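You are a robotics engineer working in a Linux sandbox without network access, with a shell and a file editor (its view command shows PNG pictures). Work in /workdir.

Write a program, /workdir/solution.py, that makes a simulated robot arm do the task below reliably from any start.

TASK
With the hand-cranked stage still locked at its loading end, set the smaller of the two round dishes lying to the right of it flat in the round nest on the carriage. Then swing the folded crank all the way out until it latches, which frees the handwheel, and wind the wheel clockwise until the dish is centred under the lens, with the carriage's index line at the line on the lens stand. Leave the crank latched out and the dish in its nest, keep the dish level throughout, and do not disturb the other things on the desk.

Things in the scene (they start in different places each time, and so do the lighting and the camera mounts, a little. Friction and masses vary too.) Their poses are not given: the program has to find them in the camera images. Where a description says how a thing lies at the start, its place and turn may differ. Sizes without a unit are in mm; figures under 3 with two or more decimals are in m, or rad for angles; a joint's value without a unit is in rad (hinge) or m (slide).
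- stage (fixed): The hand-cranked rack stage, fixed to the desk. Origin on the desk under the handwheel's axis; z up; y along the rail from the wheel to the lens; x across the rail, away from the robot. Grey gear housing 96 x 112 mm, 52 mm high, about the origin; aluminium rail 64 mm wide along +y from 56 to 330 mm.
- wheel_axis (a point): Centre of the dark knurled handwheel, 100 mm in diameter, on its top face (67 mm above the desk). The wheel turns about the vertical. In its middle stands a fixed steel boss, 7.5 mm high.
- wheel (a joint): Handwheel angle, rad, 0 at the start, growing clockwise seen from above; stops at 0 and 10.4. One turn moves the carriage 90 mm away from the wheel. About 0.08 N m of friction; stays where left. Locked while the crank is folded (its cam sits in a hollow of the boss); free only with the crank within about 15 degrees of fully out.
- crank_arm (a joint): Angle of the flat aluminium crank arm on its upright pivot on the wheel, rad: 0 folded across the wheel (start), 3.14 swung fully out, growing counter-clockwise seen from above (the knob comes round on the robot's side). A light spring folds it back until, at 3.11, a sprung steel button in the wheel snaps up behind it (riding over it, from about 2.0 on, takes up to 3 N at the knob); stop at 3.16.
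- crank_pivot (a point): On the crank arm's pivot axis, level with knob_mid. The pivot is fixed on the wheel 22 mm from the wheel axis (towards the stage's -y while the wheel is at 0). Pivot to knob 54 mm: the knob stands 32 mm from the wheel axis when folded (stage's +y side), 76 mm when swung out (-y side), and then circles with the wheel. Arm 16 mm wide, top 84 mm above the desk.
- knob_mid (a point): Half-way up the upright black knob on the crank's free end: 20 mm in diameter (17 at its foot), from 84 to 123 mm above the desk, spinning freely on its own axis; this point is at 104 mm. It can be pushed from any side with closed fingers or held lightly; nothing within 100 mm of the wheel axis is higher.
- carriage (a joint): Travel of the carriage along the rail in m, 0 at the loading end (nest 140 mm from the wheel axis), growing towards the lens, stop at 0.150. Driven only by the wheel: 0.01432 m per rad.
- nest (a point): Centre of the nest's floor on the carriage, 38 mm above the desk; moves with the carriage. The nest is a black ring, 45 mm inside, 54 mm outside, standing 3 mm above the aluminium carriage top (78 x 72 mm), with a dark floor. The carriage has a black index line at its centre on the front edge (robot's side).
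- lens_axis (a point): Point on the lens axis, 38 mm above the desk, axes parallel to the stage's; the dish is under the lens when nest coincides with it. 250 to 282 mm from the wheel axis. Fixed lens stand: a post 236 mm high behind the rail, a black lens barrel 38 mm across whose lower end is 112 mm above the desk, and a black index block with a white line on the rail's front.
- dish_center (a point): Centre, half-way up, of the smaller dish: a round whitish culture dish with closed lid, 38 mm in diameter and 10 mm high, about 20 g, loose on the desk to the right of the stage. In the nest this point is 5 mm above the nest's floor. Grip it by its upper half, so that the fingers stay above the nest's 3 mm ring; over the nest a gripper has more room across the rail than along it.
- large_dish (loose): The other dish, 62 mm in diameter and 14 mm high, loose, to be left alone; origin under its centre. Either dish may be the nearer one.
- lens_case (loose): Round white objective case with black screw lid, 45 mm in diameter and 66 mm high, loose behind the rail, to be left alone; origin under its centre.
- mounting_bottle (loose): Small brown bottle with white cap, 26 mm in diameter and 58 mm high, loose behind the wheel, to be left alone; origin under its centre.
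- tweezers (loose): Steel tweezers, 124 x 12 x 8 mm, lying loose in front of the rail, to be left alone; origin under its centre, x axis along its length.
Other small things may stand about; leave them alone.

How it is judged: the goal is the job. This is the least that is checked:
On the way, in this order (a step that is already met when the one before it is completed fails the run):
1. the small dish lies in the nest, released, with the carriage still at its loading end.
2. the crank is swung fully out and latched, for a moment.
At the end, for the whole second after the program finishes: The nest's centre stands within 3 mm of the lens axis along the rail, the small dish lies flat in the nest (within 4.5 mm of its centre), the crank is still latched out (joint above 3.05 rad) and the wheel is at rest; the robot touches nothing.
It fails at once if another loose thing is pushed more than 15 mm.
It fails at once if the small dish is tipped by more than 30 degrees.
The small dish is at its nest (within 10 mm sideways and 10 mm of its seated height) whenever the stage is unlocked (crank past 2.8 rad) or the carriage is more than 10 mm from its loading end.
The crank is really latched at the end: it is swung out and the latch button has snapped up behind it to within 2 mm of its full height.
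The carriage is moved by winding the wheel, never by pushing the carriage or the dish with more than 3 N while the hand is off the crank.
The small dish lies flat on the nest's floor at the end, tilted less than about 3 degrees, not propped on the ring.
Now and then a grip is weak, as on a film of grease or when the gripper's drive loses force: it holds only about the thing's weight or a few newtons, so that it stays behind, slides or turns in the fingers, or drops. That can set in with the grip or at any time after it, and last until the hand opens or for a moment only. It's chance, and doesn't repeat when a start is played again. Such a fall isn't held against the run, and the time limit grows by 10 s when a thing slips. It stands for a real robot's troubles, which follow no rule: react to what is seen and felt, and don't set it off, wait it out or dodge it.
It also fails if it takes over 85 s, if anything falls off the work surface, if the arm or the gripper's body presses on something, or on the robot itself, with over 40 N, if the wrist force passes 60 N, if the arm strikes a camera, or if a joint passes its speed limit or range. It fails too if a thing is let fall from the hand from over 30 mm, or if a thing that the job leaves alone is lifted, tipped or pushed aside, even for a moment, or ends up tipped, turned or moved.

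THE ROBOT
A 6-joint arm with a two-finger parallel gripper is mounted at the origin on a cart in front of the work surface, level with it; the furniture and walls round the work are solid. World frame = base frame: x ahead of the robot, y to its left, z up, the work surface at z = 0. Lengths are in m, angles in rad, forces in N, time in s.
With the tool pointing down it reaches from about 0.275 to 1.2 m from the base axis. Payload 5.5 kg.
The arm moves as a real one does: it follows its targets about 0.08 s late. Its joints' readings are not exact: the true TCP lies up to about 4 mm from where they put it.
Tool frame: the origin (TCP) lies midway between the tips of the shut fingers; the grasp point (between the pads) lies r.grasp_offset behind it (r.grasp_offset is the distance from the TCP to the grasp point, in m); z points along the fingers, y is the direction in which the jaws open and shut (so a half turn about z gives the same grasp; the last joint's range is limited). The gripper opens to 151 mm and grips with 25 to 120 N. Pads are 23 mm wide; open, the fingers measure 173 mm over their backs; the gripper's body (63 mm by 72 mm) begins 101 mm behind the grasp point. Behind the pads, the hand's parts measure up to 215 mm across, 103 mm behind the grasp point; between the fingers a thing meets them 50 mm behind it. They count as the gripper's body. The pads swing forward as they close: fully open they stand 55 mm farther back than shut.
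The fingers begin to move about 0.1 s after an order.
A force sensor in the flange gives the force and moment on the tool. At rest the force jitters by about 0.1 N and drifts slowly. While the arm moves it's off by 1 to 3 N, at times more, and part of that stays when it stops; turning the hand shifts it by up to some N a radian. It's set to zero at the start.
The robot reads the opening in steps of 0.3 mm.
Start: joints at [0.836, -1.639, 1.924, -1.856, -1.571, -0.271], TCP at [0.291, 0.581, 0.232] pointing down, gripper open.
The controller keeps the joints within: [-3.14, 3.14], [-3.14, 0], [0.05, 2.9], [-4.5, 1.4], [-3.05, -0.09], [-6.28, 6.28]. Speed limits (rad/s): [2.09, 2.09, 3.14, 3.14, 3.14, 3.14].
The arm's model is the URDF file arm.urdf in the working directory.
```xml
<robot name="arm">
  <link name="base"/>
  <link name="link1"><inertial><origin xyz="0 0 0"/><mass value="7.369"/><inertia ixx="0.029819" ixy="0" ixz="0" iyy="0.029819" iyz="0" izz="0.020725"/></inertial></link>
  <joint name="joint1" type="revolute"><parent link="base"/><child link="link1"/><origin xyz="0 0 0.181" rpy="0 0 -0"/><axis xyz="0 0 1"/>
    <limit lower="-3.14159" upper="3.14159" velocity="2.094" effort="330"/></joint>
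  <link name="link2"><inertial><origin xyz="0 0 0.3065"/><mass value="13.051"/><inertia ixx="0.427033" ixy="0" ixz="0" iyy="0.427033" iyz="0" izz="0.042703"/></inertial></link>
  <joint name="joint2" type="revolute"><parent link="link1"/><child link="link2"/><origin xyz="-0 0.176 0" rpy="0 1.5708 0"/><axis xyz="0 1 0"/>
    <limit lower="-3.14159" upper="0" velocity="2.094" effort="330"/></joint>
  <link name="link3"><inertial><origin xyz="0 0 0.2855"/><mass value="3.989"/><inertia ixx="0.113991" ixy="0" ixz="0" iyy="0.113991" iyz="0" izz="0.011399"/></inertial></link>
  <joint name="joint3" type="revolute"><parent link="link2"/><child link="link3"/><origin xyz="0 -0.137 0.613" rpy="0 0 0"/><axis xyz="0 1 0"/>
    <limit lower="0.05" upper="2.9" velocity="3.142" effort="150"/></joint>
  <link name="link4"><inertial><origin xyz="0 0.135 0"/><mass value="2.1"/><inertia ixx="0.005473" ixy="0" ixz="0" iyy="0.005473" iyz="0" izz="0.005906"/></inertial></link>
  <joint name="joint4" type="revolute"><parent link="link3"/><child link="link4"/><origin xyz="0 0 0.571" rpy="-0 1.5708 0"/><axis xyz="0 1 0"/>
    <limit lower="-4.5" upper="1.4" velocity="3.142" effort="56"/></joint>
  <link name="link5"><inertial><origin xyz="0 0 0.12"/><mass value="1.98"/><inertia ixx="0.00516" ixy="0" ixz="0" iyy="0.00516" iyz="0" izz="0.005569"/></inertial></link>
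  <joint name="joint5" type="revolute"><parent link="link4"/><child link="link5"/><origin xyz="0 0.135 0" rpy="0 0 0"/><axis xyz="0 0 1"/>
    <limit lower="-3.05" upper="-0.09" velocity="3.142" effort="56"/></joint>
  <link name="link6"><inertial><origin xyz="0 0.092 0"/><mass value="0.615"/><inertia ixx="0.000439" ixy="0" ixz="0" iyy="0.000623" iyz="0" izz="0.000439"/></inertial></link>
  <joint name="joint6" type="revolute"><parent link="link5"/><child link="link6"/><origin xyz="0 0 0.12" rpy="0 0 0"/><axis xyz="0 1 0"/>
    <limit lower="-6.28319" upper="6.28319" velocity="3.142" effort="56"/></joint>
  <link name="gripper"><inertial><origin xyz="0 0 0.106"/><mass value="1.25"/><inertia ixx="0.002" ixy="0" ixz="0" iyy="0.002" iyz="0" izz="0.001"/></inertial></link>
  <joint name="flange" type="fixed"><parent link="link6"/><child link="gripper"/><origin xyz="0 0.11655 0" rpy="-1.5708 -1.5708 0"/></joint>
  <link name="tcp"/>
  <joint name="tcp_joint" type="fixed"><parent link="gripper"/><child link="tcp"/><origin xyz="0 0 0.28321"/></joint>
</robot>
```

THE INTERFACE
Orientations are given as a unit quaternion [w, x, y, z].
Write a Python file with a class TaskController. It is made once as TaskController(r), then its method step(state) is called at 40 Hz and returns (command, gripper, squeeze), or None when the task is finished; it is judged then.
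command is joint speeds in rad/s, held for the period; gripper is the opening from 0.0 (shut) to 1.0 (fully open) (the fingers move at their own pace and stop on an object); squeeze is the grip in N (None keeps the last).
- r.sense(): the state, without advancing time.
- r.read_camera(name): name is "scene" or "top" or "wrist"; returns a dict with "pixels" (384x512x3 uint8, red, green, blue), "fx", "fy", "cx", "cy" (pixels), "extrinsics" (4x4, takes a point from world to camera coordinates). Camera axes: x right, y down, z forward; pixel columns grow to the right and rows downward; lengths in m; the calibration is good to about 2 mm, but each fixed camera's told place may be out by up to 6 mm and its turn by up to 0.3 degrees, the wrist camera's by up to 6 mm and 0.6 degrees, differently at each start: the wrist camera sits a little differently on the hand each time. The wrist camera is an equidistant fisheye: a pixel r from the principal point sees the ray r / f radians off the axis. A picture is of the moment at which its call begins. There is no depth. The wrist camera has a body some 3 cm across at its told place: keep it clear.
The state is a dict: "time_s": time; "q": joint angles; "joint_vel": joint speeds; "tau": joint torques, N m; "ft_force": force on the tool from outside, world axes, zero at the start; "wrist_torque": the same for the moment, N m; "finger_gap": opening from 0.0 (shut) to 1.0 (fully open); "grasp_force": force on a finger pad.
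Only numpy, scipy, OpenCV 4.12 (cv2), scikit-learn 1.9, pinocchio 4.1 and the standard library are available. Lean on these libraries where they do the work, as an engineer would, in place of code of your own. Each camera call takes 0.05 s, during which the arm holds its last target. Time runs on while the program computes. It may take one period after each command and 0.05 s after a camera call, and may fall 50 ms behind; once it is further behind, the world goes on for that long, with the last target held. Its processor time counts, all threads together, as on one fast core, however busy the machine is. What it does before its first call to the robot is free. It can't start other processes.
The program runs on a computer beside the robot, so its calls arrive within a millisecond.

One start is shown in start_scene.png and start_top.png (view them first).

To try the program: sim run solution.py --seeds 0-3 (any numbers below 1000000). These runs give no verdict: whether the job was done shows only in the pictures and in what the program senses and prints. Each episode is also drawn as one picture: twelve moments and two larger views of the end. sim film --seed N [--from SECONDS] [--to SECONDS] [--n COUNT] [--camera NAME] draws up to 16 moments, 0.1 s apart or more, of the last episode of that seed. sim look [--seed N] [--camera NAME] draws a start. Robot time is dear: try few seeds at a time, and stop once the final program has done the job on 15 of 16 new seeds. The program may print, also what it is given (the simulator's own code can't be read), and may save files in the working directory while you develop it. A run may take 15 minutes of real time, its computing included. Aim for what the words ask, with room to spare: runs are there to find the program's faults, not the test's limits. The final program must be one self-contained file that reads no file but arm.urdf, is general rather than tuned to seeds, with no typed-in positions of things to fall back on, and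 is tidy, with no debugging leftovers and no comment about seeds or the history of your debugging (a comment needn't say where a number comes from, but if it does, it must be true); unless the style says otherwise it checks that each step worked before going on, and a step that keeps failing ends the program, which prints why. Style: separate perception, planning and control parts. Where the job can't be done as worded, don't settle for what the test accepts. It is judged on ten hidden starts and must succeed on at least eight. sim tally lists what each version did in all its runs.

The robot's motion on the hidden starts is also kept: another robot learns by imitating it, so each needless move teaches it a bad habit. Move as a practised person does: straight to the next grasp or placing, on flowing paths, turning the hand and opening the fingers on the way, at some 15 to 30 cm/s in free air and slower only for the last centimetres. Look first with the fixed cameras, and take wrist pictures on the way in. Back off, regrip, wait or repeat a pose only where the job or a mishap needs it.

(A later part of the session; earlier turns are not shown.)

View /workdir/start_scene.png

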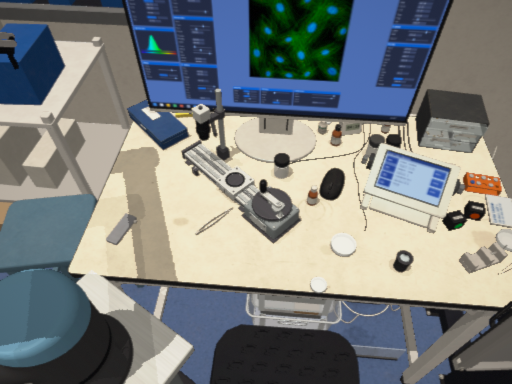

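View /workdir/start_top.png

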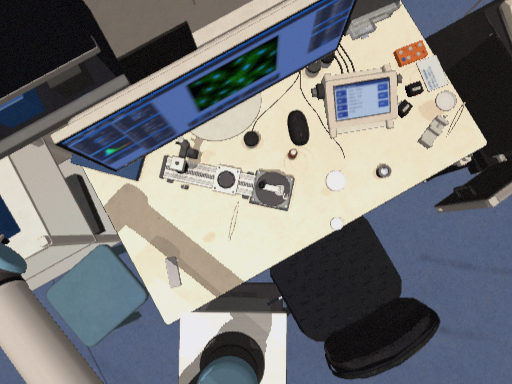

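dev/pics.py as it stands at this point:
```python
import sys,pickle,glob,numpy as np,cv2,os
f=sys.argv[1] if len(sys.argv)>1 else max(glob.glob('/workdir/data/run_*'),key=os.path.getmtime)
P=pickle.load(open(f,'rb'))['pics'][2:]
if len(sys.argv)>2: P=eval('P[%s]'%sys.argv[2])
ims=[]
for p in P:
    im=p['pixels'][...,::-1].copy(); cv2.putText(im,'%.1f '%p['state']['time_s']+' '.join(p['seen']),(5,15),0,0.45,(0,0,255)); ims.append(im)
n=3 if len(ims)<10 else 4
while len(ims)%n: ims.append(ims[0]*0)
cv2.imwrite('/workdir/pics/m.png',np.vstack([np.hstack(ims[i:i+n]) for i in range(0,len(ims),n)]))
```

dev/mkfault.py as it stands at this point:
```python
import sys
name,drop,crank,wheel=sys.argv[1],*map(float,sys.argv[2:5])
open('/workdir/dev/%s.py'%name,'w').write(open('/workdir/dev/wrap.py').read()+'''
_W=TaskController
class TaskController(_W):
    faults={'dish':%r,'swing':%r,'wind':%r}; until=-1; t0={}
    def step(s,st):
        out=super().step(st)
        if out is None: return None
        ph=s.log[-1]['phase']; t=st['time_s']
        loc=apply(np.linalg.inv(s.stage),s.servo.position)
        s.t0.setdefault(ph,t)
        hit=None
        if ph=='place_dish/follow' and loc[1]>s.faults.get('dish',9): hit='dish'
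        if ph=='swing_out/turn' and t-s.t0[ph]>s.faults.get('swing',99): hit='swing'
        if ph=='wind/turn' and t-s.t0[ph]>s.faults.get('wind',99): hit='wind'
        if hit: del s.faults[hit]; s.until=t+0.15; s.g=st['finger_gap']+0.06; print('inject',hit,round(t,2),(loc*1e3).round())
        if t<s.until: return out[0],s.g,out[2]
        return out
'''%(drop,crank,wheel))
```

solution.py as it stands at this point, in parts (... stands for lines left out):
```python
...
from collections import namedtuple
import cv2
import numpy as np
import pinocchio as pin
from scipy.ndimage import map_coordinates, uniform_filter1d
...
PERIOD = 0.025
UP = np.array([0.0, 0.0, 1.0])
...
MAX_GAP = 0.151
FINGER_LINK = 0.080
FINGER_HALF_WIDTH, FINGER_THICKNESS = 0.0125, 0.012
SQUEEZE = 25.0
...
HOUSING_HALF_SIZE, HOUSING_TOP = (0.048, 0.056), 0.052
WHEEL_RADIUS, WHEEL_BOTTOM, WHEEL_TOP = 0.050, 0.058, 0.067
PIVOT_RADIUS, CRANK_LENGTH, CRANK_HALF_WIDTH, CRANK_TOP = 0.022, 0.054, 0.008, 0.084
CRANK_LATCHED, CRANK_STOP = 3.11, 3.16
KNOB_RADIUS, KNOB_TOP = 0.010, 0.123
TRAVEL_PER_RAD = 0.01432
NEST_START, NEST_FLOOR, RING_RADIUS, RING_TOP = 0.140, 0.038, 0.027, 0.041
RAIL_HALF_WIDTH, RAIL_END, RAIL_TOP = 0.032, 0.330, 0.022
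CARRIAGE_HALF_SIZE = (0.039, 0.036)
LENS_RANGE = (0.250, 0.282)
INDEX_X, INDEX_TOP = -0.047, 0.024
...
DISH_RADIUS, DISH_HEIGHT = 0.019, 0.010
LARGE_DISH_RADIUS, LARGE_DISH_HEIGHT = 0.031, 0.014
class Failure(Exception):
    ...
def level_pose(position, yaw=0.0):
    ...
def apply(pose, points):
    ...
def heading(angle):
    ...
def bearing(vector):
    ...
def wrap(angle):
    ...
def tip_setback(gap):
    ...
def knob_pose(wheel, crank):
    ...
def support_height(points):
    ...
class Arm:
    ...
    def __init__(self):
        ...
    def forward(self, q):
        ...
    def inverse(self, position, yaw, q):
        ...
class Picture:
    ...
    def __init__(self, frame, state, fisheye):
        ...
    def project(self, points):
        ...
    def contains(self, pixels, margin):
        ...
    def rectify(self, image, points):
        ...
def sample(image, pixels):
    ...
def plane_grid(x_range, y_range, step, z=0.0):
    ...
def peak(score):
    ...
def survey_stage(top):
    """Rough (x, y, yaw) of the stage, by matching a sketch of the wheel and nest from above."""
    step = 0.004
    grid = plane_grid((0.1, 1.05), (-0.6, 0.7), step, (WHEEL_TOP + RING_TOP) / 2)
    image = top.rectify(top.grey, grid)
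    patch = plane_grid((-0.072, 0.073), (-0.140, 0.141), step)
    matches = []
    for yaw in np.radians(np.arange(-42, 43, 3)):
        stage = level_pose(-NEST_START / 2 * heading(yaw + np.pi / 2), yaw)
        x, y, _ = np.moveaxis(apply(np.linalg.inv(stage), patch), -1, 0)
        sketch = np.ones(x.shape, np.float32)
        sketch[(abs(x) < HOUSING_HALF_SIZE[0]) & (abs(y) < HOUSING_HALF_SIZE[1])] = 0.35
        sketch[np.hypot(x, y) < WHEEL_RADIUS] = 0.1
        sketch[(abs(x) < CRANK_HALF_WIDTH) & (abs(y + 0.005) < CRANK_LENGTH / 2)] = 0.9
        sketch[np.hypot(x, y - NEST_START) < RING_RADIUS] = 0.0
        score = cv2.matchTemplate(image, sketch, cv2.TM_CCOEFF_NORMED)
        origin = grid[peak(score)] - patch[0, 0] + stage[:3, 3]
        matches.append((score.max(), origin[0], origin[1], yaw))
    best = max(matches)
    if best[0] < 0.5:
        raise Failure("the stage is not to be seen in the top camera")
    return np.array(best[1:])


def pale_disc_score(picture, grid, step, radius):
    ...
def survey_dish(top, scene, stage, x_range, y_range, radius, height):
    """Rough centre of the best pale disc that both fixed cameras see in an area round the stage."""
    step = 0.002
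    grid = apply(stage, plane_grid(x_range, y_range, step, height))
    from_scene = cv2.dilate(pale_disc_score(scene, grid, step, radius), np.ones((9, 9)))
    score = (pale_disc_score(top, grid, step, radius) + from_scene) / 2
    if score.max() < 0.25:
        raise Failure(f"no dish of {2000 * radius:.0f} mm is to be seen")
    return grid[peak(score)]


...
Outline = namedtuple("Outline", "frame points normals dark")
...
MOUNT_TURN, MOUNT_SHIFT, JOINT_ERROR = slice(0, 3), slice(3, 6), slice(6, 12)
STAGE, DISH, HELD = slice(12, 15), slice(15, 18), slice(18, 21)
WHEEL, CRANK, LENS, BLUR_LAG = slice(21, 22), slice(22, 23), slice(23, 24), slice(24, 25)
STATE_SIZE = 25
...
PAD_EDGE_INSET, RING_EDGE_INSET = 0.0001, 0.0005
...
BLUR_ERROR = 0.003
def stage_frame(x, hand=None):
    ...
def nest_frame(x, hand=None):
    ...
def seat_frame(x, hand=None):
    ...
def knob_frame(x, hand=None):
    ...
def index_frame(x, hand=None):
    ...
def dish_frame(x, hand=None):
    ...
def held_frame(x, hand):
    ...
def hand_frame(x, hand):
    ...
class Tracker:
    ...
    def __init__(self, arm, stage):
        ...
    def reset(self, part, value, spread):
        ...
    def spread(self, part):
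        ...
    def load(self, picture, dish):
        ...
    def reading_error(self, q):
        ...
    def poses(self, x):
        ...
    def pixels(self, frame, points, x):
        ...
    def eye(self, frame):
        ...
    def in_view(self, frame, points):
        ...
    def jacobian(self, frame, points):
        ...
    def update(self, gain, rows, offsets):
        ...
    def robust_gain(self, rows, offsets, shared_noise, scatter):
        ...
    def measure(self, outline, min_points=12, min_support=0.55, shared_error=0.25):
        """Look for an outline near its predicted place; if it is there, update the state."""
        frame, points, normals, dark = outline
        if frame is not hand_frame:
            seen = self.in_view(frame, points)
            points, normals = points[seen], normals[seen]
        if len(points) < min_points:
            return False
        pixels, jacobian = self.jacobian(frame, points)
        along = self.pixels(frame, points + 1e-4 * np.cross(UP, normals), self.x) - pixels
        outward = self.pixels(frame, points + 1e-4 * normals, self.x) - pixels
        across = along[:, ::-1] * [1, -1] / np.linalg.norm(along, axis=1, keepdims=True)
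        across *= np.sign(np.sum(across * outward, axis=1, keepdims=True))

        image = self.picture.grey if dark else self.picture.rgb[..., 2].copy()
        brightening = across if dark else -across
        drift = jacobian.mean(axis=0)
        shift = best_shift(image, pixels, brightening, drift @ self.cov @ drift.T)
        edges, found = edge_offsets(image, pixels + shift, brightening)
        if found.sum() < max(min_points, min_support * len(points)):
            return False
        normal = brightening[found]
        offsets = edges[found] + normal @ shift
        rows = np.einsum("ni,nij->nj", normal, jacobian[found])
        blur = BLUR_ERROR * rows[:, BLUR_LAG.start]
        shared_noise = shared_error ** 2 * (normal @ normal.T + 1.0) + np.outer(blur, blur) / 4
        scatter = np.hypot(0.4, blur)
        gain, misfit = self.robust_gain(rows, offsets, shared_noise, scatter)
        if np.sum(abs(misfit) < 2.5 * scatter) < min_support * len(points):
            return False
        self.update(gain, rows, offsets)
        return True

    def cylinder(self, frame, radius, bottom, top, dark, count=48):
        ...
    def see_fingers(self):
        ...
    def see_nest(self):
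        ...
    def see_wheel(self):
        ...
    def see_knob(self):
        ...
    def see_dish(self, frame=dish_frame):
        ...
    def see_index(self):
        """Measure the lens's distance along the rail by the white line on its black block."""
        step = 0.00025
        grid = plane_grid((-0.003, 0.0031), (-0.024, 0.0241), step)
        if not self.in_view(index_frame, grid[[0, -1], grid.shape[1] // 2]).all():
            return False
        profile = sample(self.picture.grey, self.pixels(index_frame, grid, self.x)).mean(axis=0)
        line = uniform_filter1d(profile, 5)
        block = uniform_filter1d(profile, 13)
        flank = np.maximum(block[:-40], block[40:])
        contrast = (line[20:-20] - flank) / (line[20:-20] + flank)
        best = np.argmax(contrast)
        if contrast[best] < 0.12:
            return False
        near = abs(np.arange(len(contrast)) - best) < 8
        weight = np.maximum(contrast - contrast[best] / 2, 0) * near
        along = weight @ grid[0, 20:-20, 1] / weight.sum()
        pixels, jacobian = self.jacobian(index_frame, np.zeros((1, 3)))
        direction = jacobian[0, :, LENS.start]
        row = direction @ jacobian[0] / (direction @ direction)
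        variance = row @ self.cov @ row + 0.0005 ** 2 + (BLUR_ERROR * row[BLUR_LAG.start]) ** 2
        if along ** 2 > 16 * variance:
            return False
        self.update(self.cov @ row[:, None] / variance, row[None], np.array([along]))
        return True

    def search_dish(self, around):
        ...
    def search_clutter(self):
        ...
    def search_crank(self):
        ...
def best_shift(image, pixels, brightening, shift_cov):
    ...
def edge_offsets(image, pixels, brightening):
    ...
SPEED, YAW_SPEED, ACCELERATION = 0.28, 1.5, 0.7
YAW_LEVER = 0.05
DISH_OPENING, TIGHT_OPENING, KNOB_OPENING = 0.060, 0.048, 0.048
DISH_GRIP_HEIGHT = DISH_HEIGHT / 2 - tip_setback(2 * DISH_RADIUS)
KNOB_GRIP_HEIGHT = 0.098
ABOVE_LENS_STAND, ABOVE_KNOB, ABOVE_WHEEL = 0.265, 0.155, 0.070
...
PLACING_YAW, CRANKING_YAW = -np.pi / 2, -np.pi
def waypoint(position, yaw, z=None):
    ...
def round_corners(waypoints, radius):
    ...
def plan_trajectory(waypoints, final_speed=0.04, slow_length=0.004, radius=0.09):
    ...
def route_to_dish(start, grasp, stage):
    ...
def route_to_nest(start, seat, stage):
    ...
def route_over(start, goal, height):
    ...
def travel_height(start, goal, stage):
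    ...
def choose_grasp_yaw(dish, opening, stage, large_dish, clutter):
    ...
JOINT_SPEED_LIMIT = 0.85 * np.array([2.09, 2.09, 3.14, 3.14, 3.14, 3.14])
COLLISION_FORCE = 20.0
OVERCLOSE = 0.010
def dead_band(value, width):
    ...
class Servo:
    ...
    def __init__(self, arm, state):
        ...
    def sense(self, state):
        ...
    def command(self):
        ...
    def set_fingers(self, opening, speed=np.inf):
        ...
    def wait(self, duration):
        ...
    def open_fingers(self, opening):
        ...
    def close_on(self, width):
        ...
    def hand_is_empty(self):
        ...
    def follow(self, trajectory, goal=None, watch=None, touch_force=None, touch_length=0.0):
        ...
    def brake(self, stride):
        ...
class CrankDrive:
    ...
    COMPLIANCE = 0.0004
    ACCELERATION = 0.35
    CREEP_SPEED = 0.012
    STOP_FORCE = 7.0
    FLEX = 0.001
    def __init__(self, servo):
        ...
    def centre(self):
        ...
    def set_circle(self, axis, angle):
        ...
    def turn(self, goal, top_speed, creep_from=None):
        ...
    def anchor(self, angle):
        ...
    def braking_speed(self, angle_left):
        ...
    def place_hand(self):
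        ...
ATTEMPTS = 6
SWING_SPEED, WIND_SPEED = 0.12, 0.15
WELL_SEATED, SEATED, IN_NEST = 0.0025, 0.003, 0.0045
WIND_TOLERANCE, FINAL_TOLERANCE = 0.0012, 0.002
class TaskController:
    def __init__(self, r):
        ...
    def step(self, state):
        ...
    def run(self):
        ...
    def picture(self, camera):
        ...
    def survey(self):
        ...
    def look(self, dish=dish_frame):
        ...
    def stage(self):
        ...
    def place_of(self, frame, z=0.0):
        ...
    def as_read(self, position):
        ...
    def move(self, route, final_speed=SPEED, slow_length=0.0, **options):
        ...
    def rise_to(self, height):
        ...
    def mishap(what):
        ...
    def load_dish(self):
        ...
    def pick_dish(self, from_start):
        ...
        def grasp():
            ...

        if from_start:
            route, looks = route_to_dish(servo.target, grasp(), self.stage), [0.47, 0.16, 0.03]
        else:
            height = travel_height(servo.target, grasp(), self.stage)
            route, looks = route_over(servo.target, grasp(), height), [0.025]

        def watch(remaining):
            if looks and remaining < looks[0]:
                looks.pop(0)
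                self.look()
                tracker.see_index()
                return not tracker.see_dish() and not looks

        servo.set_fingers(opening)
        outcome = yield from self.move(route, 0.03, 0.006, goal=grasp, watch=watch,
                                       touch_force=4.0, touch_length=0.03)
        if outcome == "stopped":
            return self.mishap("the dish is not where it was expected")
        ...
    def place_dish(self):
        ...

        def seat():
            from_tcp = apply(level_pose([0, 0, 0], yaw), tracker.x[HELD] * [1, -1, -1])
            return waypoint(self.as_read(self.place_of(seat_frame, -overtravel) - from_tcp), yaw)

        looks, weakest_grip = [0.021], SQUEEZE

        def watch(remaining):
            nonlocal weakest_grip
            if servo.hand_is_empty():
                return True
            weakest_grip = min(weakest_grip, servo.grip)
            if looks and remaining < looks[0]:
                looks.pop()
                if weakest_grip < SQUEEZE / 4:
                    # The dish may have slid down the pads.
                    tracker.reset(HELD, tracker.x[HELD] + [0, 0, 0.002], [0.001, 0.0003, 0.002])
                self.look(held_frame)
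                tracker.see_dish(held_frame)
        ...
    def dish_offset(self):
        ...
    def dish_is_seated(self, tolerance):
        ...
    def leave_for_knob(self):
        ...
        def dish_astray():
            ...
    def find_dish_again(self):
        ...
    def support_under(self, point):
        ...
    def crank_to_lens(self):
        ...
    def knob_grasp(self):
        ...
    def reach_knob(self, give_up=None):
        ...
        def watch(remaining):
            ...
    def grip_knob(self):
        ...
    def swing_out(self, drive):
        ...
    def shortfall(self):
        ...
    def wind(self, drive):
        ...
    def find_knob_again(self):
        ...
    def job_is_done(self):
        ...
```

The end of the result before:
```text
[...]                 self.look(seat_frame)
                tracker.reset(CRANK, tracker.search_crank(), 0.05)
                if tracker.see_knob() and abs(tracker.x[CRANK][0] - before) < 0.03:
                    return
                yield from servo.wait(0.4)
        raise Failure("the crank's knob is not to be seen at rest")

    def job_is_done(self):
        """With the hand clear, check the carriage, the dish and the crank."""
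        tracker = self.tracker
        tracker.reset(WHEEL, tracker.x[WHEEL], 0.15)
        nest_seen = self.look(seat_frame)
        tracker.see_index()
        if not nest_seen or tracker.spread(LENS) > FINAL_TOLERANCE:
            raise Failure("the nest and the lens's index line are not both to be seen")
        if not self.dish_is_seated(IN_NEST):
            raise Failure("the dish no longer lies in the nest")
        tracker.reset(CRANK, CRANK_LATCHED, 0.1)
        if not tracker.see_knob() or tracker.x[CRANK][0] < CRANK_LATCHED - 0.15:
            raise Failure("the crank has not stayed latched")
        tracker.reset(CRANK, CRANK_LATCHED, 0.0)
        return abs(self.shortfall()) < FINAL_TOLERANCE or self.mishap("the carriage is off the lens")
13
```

```bash
cd /workdir; cat > dev/margin.py <<'E'
import pickle,glob,os
os.chdir('/workdir'); src=open('solution.py').read()
src=src.replace("        if np.sum(abs(misfit)","        LOG.append(np.sum(abs(misfit)<2.5*scatter)/len(points))\n        if np.sum(abs(misfit)").replace("    if score.max() < 0.25:","    s2=score.copy(); i,j=peak(score); cv2.circle(s2,(int(j),int(i)),8,0,-1); LOG.extend([score.max(),s2.max()])\n    if score.max() < 0.25:").replace("    best = max(matches)\n","    best = max(matches); LOG.append(best[0])\n").replace("        if contrast[best] < 0.12","        LOG.append(contrast[best])\n        if contrast[best] < 0.12")
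LOG=[]; exec(src); arm=Arm(); np.set_printoptions(precision=2,linewidth=200,floatmode='fixed')
for f in sorted(glob.glob('data/run_*')):
    P=pickle.load(open(f,'rb'))['pics']; LOG.clear()
    top,scene=[Picture(p,p['state'],False) for p in P[:2]]
    T=Tracker(arm,survey_stage(top)); survey_dish(top,scene,stage_frame(T.x),(-.2,.2),(-.36,-.06),.019,.01); a=list(LOG); r=[]
    for p,fn in ((P[2],'nest'),(P[2],'fingers'),(P[3],'dish'),(P[4],'dish'),(P[-1],'index'),(P[-1],'nest'),(P[-1],'dish'),(P[-1],'knob')):
        T.x=np.r_[p['x'],0][:25]; T.cov=np.diag(np.r_[np.diag(p['cov']),0][:25])*0.1; T.load(Picture(p,p['state'],True),None); LOG.clear(); getattr(T,'see_'+fn)(); r.append(LOG[-1] if LOG else 0)
    print(f[9:18],np.array(a),np.array(r))
E
python3 dev/margin.py
python3 - <<'E'
s=open('/workdir/solution.py').read()
def rep(a,b):
    global s
    assert s.count(a)==1,a
    s=s.replace(a,b)
rep('''        def watch(remaining):
            if looks and remaining < looks[0]:
                looks.pop(0)
                self.look()
                tracker.see_index()
                return not tracker.see_dish() and not looks
''','''        sightings = []

        def watch(remaining):
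            if looks and remaining < looks[0]:
                looks.pop(0)
                if not self.look() and remaining > 0.35:
                    looks.insert(0, remaining - 0.05)
                tracker.see_index()
                sightings.append(tracker.see_dish())
                return not looks and not any(sightings[-2:])
''')
rep("[0.025]\n\n        sightings","[0.025]\n        sightings")
open('/workdir/solution.py','w').write(s)
for name,faults in (('la',"[('swing_out/turn',1.25,0.5),('wind/turn',1.7,0.12)]"),('lb',"[('swing_out/turn',0.1,0.12),('wind/turn',0.8,3.0)]")):
  open('/workdir/dev/%s.py'%name,'w').write(open('/workdir/dev/wrap.py').read()+'''
_W=TaskController
class TaskController(_W):
    faults=%s; until=-1; t0={}
    def step(s,st):
        out=super().step(st)
        if out is None: return None
        ph=s.log[-1]['phase']; t=st['time_s']; s.t0.setdefault(ph,t)
        if s.faults and ph==s.faults[0][0] and t-s.t0[ph]>s.faults[0][1]: s.until=t+s.faults.pop(0)[2]; print('loose',ph,round(t,2))
        if out[1]>0.25: s.until=-1
        if t<s.until: return out[0],0.0203/0.151,out[2]
        return out
'''%faults)
E
sim run dev/la.py --seeds 30 | grep -v -e drawn -e printed;  sim run dev/lb.py --seeds 31 | grep -v -e drawn -e printed
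```

```text
220593004 [0.83 0.90 0.45] [1.00 1.00 1.00 1.00 0.32 1.00 1.00 1.00]
220759073 [0.86 0.65 0.43] [1.00 1.00 0.85 0.96 0.26 1.00 1.00 0.79]
220763204 [0.85 0.90 0.45] [1.00 1.00 1.00 1.00 0.34 1.00 1.00 0.98]
220772682 [0.74 0.89 0.43] [1.00 1.00 1.00 1.00 0.30 0.98 1.00 0.98]
220784077 [0.83 0.91 0.43] [1.00 1.00 1.00 0.98 0.23 1.00 1.00 0.90]
220797662 [0.84 0.82 0.38] [1.00 1.00 1.00 0.94 0.33 1.00 1.00 0.94]
220806915 [0.83 0.62 0.46] [1.00 1.00 0.81 0.98 0.42 1.00 1.00 0.92]
220971619 [0.84 0.86 0.44] [1.00 1.00 1.00 1.00 0.36 1.00 1.00 0.98]
221007234 [0.86 0.84 0.49] [1.00 1.00 1.00 1.00 0.00 1.00 0.96 0.98]
221093095 [0.80 0.87 0.50] [1.00 1.00 1.00 1.00 0.19 0.98 1.00 0.94]
221244301 [0.86 0.84 0.49] [1.00 1.00 1.00 1.00 0.32 1.00 1.00 0.94]
221315805 [0.86 0.91 0.39] [1.00 1.00 1.00 0.94 0.36 1.00 0.79 1.00]
221399952 [0.82 0.89 0.47] [1.00 1.00 1.00 1.00 0.31 1.00 1.00 0.77]
221401506 [0.84 0.74 0.42] [1.00 1.00 1.00 1.00 0.39 1.00 1.00 0.94]
221403680 [0.74 0.89 0.44] [1.00 1.00 1.00 1.00 0.37 1.00 0.90 0.98]
221409852 [0.70 0.86 0.43] [1.00 1.00 1.00 0.98 0.40 1.00 0.71 0.92]
221450257 [0.72 0.92 0.48] [1.00 1.00 1.00 1.00 0.38 1.00 0.98 0.98]
221452325 [0.83 0.45 0.32] [1.00 1.00 0.69 0.88 0.46 1.00 1.00 0.81]
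221463922 [0.81 0.91 0.45] [1.00 1.00 1.00 0.98 0.32 1.00 0.88 0.81]
221466105 [0.86 0.89 0.39] [0.67 1.00 0.81 1.00 0.34 0.98 1.00 0.96]
221494365 [0.80 0.86 0.44] [1.00 1.00 1.00 1.00 0.35 1.00 1.00 0.71]
221499523 [0.87 0.90 0.51] [0.98 1.00 0.90 0.85 0.32 0.88 0.98 0.96]
221659766 [0.87 0.90 0.51] [0.94 1.00 0.88 0.94 0.32 0.90 0.98 0.98]
221660690 [0.74 0.89 0.43] [1.00 1.00 0.98 1.00 0.30 1.00 1.00 0.98]
221662447 [0.86 0.89 0.39] [0.79 1.00 0.75 1.00 0.35 1.00 1.00 0.96]
seed 30: ran (24.11 s, 0.06 s of it while the program computed)
  peaks (forces smoothed over 0.04 s; joint_speed as a share of its limit): {'wrist_N': 10.88, 'joint_speed': 0.42}
    loose swing_out/turn 12.71
    loose wind/turn 15.66
    Mishap: the knob did not follow the hand.
    Done: the dish is under the lens and the crank is latched.
    data/run_221754154.pkl 2.5 f+n+w+i+d+ | 3.6 f+n-w-i-d+ | 4.2 f+n-w-i-d+ | 7.3 n+w+d+ | 9.0 f+n+w+d+ | 10.2 f+n+w+i+ | 16.8 f+n+w+k+ | 17.6 f+n+w+i+ | 21.8 n+w-i+ | 22.8 f+n+w-i+d+k+
    lens 253.6 short 0.21 dish-nest [-0.2 -1.   0. ] held [ 0.  -0.   2.9]
1 run
seed 31: ran (19.69 s, 0.07 s of it while the program computed)
  peaks (forces smoothed over 0.04 s; joint_speed as a share of its limit): {'wrist_N': 11.6, 'joint_speed': 0.4}
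    loose swing_out/turn 11.39
    loose wind/turn 14.29
    Mishap: the knob did not follow the hand.
    Giving up: the crank's knob is not to be seen at rest.
    data/run_221795181.pkl 2.2 f+n+w+i+d+ | 3.3 f+n-w-i-d+ | 3.9 f+n-w-i-d+ | 7.1 n+w-d+ | 8.8 f+n+w-d+ | 10.0 f+n+w+i+ | 18.3 f+n-w-k-
    lens 279.3 short 33.95 dish-nest [  10.8 -104.8    0. ] held [ 0.2 -0.   3. ]
1 run
```

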